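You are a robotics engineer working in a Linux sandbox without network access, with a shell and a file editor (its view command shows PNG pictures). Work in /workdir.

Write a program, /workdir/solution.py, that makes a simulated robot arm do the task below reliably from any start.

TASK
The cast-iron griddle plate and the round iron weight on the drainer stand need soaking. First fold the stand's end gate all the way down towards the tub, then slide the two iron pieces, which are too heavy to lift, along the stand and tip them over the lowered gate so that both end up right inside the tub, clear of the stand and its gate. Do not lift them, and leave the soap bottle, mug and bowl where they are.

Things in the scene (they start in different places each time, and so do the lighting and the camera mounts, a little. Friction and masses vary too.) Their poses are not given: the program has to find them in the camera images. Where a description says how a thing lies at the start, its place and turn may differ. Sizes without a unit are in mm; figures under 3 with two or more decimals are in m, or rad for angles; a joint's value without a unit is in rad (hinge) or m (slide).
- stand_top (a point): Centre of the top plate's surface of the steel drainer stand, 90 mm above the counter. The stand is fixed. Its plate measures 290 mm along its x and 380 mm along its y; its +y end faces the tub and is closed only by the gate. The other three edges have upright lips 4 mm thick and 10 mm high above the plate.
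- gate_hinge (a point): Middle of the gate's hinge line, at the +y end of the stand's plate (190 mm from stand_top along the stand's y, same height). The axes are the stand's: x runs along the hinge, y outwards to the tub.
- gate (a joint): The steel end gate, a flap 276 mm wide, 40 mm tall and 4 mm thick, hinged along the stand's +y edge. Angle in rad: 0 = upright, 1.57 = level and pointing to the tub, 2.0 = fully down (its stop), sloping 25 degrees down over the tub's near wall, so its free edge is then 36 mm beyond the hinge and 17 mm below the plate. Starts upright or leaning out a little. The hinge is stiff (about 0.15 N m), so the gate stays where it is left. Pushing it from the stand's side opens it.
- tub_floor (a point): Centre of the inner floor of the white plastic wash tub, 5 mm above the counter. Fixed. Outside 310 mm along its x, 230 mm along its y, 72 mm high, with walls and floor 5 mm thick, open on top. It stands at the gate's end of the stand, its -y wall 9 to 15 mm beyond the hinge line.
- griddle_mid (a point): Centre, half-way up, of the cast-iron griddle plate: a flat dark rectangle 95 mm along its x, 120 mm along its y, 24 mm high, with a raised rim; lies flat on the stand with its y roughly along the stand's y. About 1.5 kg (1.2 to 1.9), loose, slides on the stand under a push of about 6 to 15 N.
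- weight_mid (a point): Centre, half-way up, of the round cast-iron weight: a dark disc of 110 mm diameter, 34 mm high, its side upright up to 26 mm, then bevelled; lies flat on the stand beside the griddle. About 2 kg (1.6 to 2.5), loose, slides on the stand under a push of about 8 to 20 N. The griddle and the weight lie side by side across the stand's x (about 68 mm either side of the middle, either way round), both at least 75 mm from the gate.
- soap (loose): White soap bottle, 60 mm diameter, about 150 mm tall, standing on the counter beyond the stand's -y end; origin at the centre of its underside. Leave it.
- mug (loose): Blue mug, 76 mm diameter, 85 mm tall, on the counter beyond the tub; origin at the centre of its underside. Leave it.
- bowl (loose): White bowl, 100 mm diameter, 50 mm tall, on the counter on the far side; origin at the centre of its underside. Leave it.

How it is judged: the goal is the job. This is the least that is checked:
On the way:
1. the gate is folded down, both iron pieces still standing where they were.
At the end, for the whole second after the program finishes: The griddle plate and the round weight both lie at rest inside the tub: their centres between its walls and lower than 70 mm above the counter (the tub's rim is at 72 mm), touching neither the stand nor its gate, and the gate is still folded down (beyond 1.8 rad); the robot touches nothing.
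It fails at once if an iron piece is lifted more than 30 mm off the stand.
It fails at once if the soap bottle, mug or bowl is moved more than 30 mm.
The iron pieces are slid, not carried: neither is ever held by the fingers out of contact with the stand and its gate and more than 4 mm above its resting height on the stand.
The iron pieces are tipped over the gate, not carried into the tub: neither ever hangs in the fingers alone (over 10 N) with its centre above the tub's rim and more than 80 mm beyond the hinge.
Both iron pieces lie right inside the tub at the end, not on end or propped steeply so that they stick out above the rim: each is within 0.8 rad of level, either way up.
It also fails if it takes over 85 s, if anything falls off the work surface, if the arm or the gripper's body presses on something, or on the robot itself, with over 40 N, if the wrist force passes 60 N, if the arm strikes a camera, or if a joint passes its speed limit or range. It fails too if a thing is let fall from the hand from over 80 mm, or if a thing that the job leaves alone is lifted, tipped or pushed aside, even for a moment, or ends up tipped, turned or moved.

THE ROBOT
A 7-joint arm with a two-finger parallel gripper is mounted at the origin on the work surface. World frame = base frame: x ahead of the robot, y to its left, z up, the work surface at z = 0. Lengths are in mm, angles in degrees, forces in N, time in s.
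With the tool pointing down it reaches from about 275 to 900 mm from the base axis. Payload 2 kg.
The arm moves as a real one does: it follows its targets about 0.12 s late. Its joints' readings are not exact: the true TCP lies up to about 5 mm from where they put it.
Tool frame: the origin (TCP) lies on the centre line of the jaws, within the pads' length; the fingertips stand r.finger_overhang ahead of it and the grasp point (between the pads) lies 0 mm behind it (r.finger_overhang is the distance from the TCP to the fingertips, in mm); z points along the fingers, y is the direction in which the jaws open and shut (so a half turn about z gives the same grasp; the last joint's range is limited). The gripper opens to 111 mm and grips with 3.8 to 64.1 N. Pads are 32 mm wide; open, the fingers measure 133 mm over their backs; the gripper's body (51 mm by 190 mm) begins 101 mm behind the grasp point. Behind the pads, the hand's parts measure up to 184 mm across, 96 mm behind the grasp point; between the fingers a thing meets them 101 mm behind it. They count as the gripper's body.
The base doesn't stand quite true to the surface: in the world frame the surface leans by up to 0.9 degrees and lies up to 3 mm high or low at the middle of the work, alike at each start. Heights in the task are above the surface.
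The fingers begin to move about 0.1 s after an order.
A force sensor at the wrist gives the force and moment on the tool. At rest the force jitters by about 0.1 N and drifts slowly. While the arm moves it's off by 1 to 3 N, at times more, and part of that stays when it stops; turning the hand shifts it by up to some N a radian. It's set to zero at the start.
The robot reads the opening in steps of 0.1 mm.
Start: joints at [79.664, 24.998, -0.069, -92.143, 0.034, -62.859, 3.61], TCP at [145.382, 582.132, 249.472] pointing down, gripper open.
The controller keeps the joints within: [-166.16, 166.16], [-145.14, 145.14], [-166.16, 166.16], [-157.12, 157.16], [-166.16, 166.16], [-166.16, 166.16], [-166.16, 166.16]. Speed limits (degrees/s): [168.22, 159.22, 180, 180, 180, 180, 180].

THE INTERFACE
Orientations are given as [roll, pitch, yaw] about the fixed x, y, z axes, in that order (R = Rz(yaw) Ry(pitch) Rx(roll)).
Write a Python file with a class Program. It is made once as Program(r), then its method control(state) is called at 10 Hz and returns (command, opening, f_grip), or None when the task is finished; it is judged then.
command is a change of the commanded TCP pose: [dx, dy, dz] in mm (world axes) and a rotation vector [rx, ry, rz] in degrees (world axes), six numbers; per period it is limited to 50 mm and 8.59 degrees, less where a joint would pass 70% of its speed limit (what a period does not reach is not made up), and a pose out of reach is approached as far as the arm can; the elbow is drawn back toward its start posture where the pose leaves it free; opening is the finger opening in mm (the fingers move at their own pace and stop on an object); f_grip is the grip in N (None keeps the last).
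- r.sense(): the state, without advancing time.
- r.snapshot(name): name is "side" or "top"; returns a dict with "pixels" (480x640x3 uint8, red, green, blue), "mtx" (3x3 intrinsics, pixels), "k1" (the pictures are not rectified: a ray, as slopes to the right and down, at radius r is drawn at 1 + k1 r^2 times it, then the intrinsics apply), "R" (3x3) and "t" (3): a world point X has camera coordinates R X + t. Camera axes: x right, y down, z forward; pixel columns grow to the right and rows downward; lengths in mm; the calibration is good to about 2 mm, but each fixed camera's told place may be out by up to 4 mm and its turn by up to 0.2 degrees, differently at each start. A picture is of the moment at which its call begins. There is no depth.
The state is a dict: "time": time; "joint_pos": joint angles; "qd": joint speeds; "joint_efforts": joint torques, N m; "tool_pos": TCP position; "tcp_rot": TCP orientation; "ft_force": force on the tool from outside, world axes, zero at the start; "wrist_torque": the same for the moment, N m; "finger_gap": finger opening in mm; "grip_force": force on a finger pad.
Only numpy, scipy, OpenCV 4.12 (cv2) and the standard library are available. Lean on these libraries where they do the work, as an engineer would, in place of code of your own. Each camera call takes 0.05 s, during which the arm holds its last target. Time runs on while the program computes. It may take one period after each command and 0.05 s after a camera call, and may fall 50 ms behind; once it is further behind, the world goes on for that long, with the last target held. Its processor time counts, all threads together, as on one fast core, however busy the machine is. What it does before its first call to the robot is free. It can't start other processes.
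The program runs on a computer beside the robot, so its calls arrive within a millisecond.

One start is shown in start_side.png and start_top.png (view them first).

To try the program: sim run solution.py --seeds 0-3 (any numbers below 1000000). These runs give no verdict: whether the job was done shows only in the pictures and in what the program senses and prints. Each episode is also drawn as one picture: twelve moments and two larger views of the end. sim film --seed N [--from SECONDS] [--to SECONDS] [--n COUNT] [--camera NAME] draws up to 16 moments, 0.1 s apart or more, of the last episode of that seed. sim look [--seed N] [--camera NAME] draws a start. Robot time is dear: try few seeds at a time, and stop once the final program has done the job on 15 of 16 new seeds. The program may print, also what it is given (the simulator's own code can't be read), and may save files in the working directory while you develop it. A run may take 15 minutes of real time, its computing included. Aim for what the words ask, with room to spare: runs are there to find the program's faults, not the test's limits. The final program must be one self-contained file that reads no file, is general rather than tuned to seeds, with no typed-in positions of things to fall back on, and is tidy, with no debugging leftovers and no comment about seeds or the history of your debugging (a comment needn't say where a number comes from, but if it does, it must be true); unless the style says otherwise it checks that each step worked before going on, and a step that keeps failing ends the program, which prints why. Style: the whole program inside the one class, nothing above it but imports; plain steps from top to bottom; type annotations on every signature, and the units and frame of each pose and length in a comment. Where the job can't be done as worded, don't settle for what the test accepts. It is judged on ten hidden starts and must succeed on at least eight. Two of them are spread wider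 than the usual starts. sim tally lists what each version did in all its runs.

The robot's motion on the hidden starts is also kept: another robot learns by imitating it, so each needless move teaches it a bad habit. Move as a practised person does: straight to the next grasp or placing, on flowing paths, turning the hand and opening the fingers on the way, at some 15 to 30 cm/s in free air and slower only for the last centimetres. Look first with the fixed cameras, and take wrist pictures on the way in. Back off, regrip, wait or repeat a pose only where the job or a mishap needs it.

View /workdir/start_side.png

View /workdir/start_top.png

```bash
cd /workdir; ls -la; sim --help; sim run --help; sim look --help; nproc; python3 -V
```

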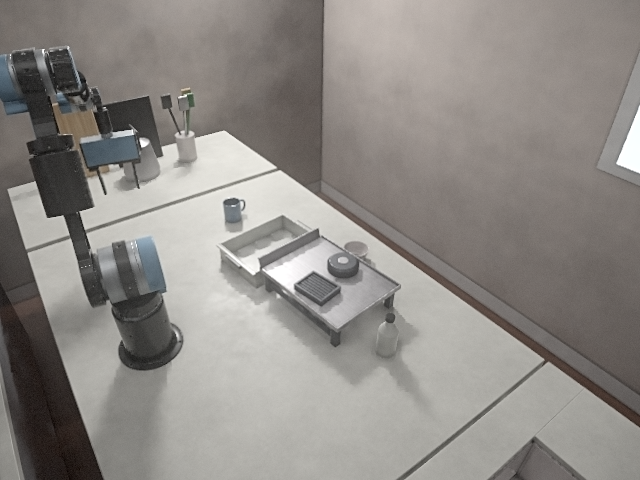

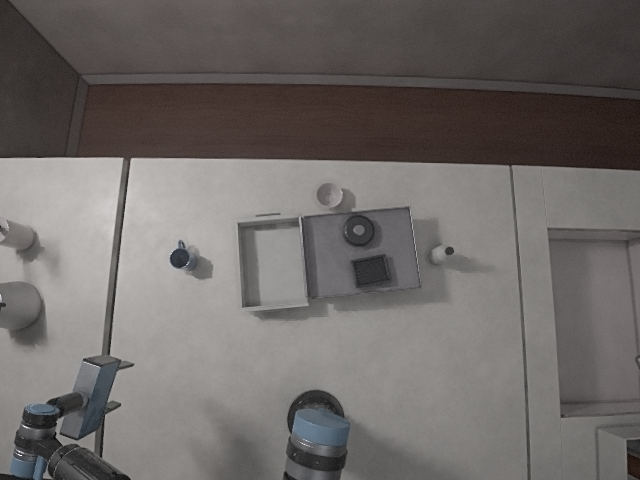

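```text
total 748
drwxr-xr-x  3 agent agent   4096 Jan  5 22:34 .
drwxr-xr-x 23 root  root    4096 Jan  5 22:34 ..
drwxr-xr-x  2 agent agent   4096 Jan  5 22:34 pics
-rw-r--r--  1 agent agent 391689 Jan  1  1970 start_side.png
-rw-r--r--  1 agent agent 358681 Jan  1  1970 start_top.png
usage: sim [-h] {run,look,film,tally} ...

positional arguments:
  {run,look,film,tally}

options:
  -h, --help            show this help message and exit
usage: sim run [-h] [--seeds SEEDS] [--film] program

positional arguments:
  program

options:
  -h, --help     show this help message and exit
  --seeds SEEDS
  --film
usage: sim look [-h] [--seed SEED] [--camera CAMERA]

options:
  -h, --help       show this help message and exit
  --seed SEED
  --camera CAMERA
4
Python 3.13.15
```

```bash
cd /workdir; mkdir -p data; sim look --seed 1; sim look --seed 2 --camera top; ls pics; cat > grab.py <<'E'
import numpy as np, pickle, time, os
class Program:
    def __init__(s, r):
        s.r=r
        d={n:[r.snapshot(n) for _ in range(2)] for n in ('top','side')}
        d['state']=r.sense()
        k=len(os.listdir('/workdir/data'))
        pickle.dump(d,open('/workdir/data/%d_%d.pkl'%(k,os.getpid()),'wb'))
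        print(r.finger_overhang, d['state'], [a for a in dir(r) if a[0]!='_'])
        for n in ('top','side'): print({k:v for k,v in d[n][0].items() if k!='pixels'})
    def control(s, st): return None
E
sim run grab.py --seeds 0-0; ls data pics
```

```text
picture: /workdir/pics/look_1.png
picture: /workdir/pics/look_2.png
look_1.png
look_2.png
seed 0: ran (1.5 s)
  peaks (forces smoothed over 0.04 s; joint_speed as a share of its limit): {'wrist_N': 0.02, 'joint_speed': 0.0}
  printed:
    11.0 {'time': 0.2, 'joint_pos': array([ 7.96634584e+01,  2.49987924e+01, -6.51700572e-02, -9.21871776e+01,
            4.05244064e-02, -6.28596498e+01,  3.60777965e+00]), 'qd': array([ 0.002323  , -0.01891194,  0.00193196,  0.04496754,  0.04529545,
           -0.06055146, -0.00872091]), 'joint_efforts': array([-3.91300473e-01, -4.47548099e+01, -2.21313467e+00,  1.38803338e+01,
           -7.06821626e-01, -6.27861969e-03,  1.43641391e-03]), 'tool_pos': array([145.24652811, 581.73760521, 249.16836912]), 'tcp_rot': array([-1.79994380e+02,  4.60474212e-02,  7.59781049e+01]), 'ft_force': array([-0.19139036, -0.05205041, -0.24985623]), 'wrist_torque': array([0.01369587, 0.01085096, 0.00528982]), 'grip_force': 0.0, 'finger_gap': 111.10800000000002} ['PlanningError', 'finger_overhang', 'sense', 'snapshot']
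    {'mtx': array([[382.04412553,   0.        , 314.02810392],
           [  0.        , 382.04412553, 240.70077512],
           [  0.        ,   0.        ,   1.        ]]), 'k1': -0.07054936556134377, 'R': array([[-0.0058522 , -0.99997942,  0.00262843],
           [-0.9840912 ,  0.00529243, -0.17758521],
           [ 0.17756764, -0.00362588, -0.98410192]]), 't': array([  15.63900296,  635.3763946 , 1287.78685391])}
    {'mtx': array([[460.59185107,   0.        , 309.86520115],
           [  0.        , 460.59185107, 245.85653472],
           [  0.        ,   0.        ,   1.        ]]), 'k1': -0.06647406120404423, 'R': array([[ 0.82198004, -0.56951495,  0.00123862],
           [-0.33746492, -0.48881221, -0.80447501],
           [ 0.458766  ,  0.66084441, -0.5939852 ]]), 't': array([-512.81453222,  289.1930544 , 1409.87522111])}
1 run
data:
0_946.pkl

pics:
look_1.png
look_2.png
```

View /workdir/pics/look_1.png

```bash
cd /workdir; sed -i '/print/d' grab.py; sim run grab.py --seeds 1-15 | grep -c ran; ls data pics; sim tally
```

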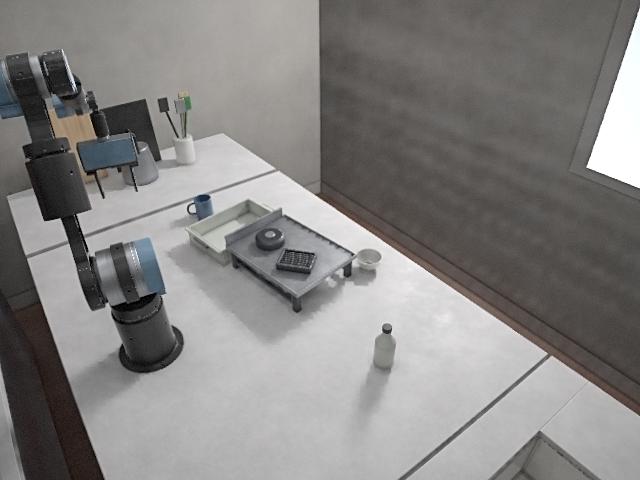

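```text
15
data:
0_946.pkl
10_2313.pkl
11_2319.pkl
12_2316.pkl
13_2741.pkl
14_2921.pkl
15_2924.pkl
1_1130.pkl
2_1131.pkl
3_1134.pkl
4_1135.pkl
5_1661.pkl
6_1705.pkl
7_1708.pkl
8_1711.pkl
9_2110.pkl

pics:
look_1.png
look_2.png
version 1, grab.py: 1 runs, on seeds 0; peak wrist force 0 N, highest fall 0 mm, largest shift of a thing to be left alone 0 mm
version 2, grab.py: 15 runs, on seeds 1-15; peak wrist force 0 N, highest fall 0 mm, largest shift of a thing to be left alone 0 mm
The program as it stands hasn't run.
```

```bash
cd /workdir; cat > util.py <<'E'
import numpy as np, cv2, pickle, glob
def load(): return [pickle.load(open(f,'rb')) for f in sorted(glob.glob('data/*.pkl'),key=lambda f:int(f[5:].split('_')[0]))]
def proj(c,X):
    p=X@c['R'].T+c['t']; u=p[...,:2]/p[...,2:]; u=u*(1+c['k1']*(u**2).sum(-1,keepdims=True))
    return u*[c['mtx'][0,0],c['mtx'][1,1]]+c['mtx'][:2,2]
def rect(c,z,x0=200,x1=850,y0=-450,y1=450,s=2):
    X,Y=np.meshgrid(np.arange(x1,x0,-s),np.arange(y1,y0,-s),indexing='ij')
    u=proj(c,np.stack([X,Y,0*X+z],-1)).astype('f4')
    return cv2.remap(c['pixels'],u[...,0],u[...,1],cv2.INTER_CUBIC)
E
python3 -c "
from util import *
D=load()
im=[rect(d['top'][0],90) for d in D]
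cv2.imwrite('m.png',np.vstack([np.hstack(im[i:i+4]) for i in range(0,16,4)])[...,::-1])
im=[cv2.resize(d['side'][0]['pixels'][170:380,170:450],None,fx=1.6,fy=1.6,interpolation=cv2.INTER_CUBIC) for d in D]
cv2.imwrite('m2.png',np.vstack([np.hstack(im[i:i+4]) for i in range(0,16,4)])[...,::-1])
d=D[0]
a=cv2.resize(d['top'][0]['pixels'][170:330,210:460],None,fx=5,fy=5,interpolation=cv2.INTER_CUBIC)
b=cv2.resize(d['side'][0]['pixels'][195:355,190:440],None,fx=5,fy=5,interpolation=cv2.INTER_CUBIC)
c=cv2.resize(d['side'][0]['pixels'][60:220,50:170],None,fx=5,fy=5,interpolation=cv2.INTER_CUBIC)
e=cv2.resize(d['top'][0]['pixels'][320:480,30:150],None,fx=5,fy=5,interpolation=cv2.INTER_CUBIC)
cv2.imwrite('m3.png',np.vstack([np.hstack([a,e]),np.hstack([b,c])])[...,::-1])
"
```

View /workdir/m.png

View /workdir/m2.png

View /workdir/m3.png

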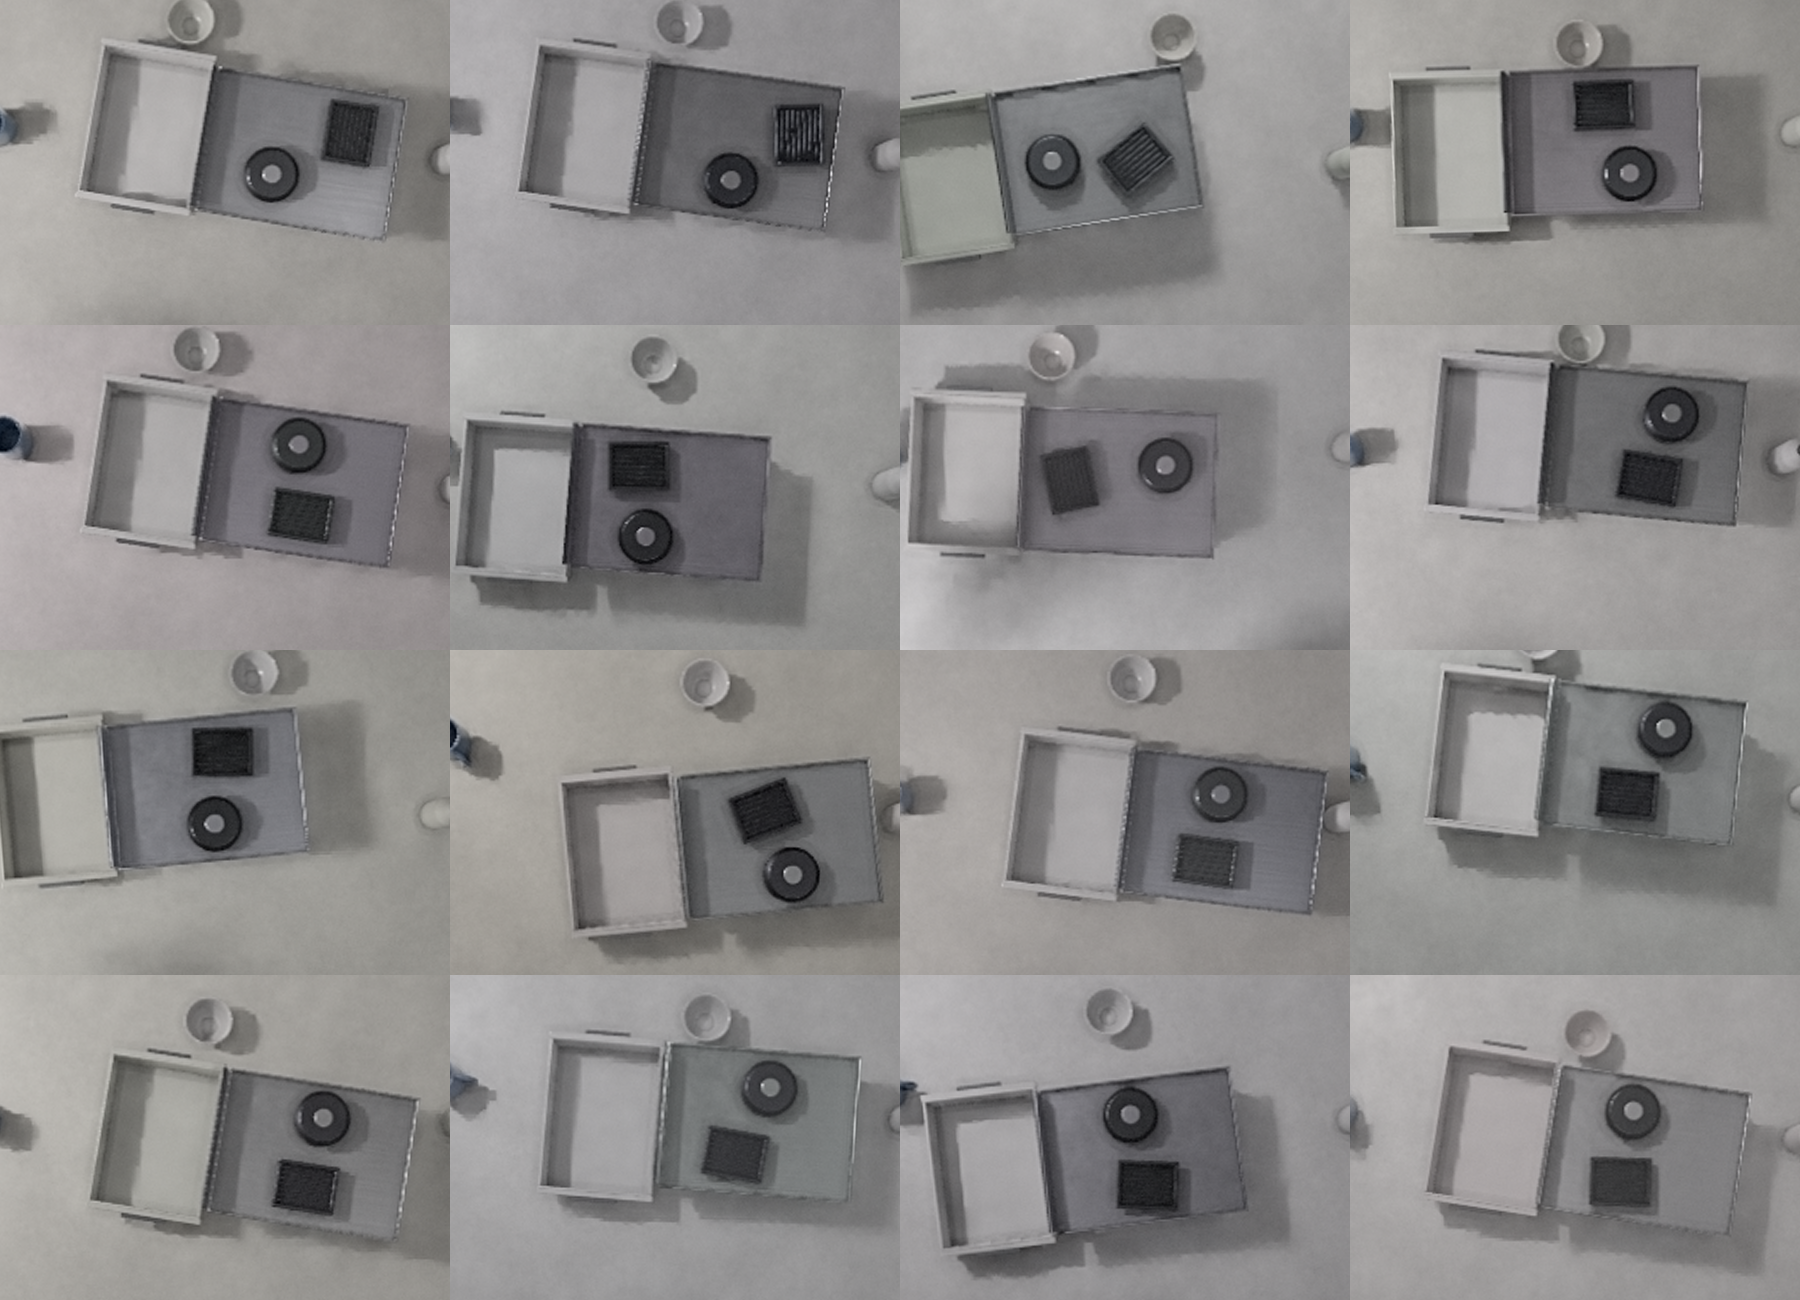

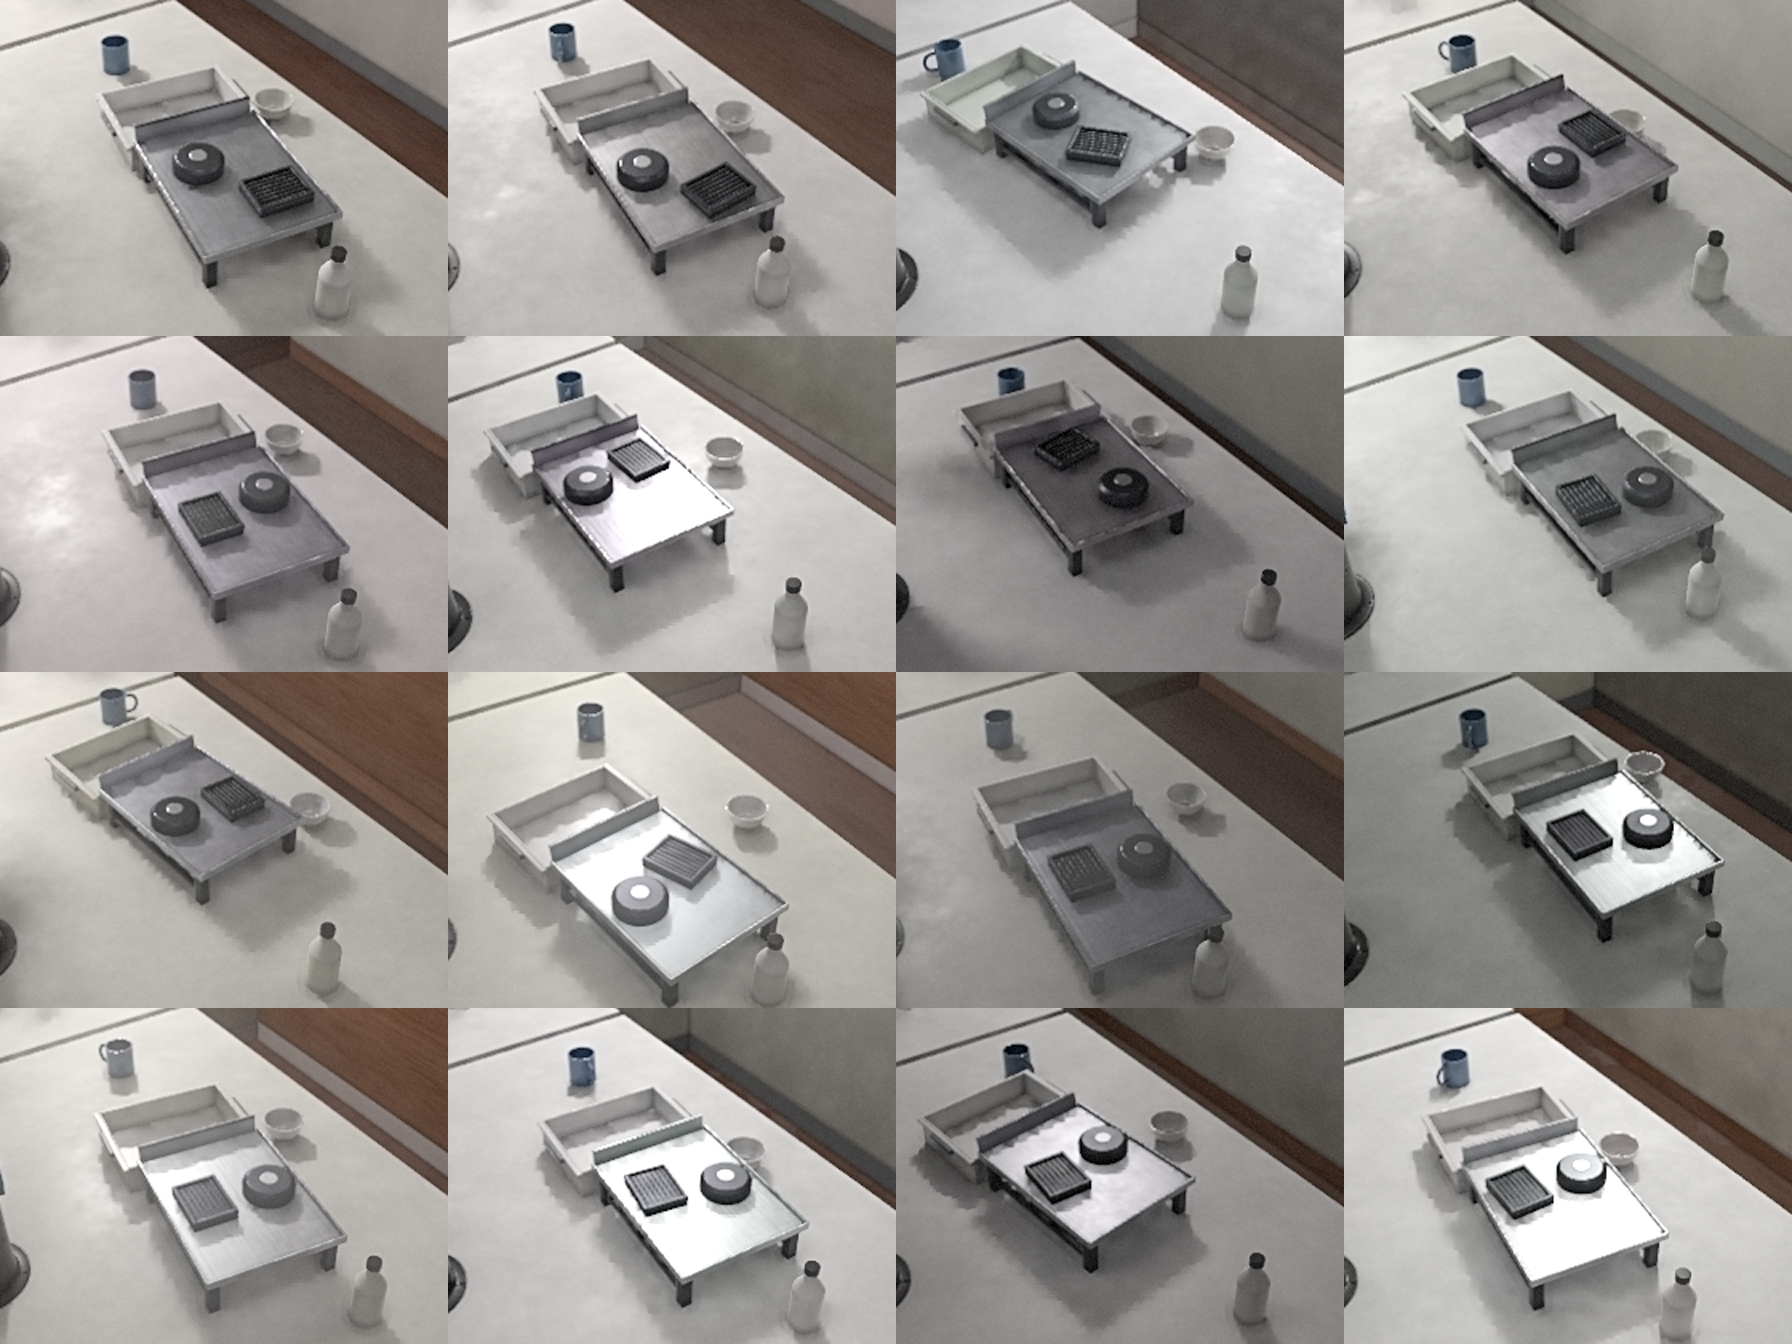

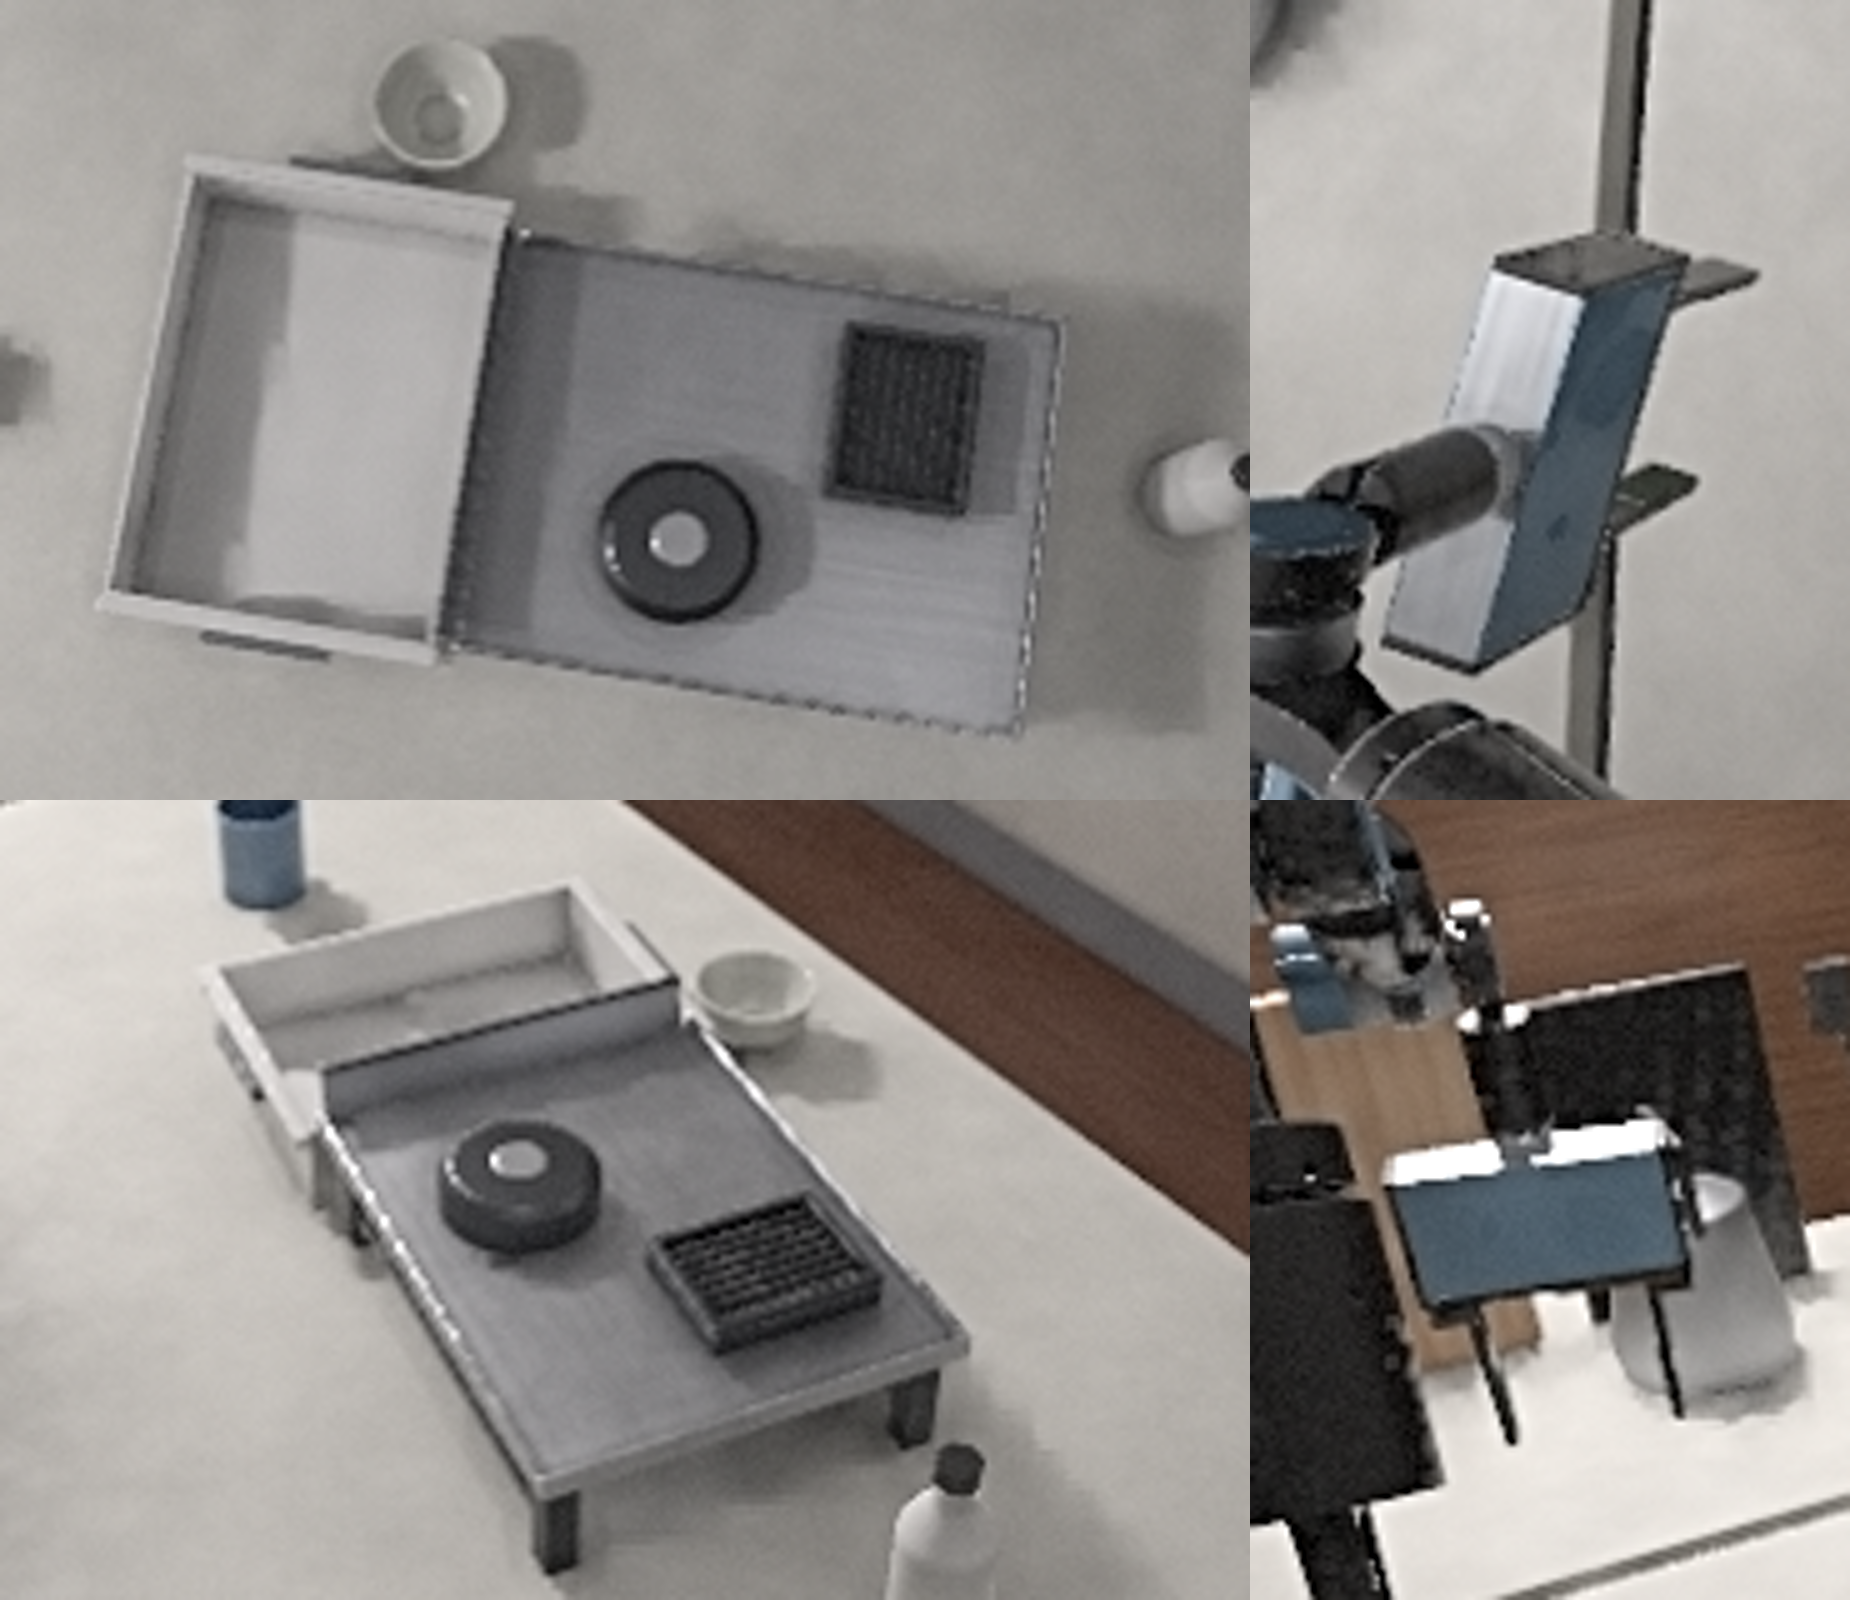

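```bash
cd /workdir; mkdir -p looks; time (seq 100 159 | xargs -P4 -I{} sh -c 'sim look --seed {} --camera top >/dev/null'); ls pics | wc -l; mv pics/look_1??.png looks/; python3 -c "
import cv2,glob,numpy as np
im=[cv2.imread(f)[165:345,190:490] for f in sorted(glob.glob('looks/*.png'))]
print(len(im), cv2.imread(sorted(glob.glob('looks/*.png'))[0]).shape)
cv2.imwrite('m.png',np.vstack([np.hstack(im[i:i+6]) for i in range(0,60,6)]))"
```

View /workdir/m.png

```text
62

real	0m36.989s
user	0m2.222s
sys	0m0.643s
mv: cannot stat 'pics/look_1??.png': No such file or directory
Traceback (most recent call last):
  File "<string>", line 4, in <module>
    print(len(im), cv2.imread(sorted(glob.glob('looks/*.png'))[0]).shape)
                              ~~~~~~~~~~~~~~~~~~~~~~~~~~~~~~~~^^^
IndexError: list index out of range
```

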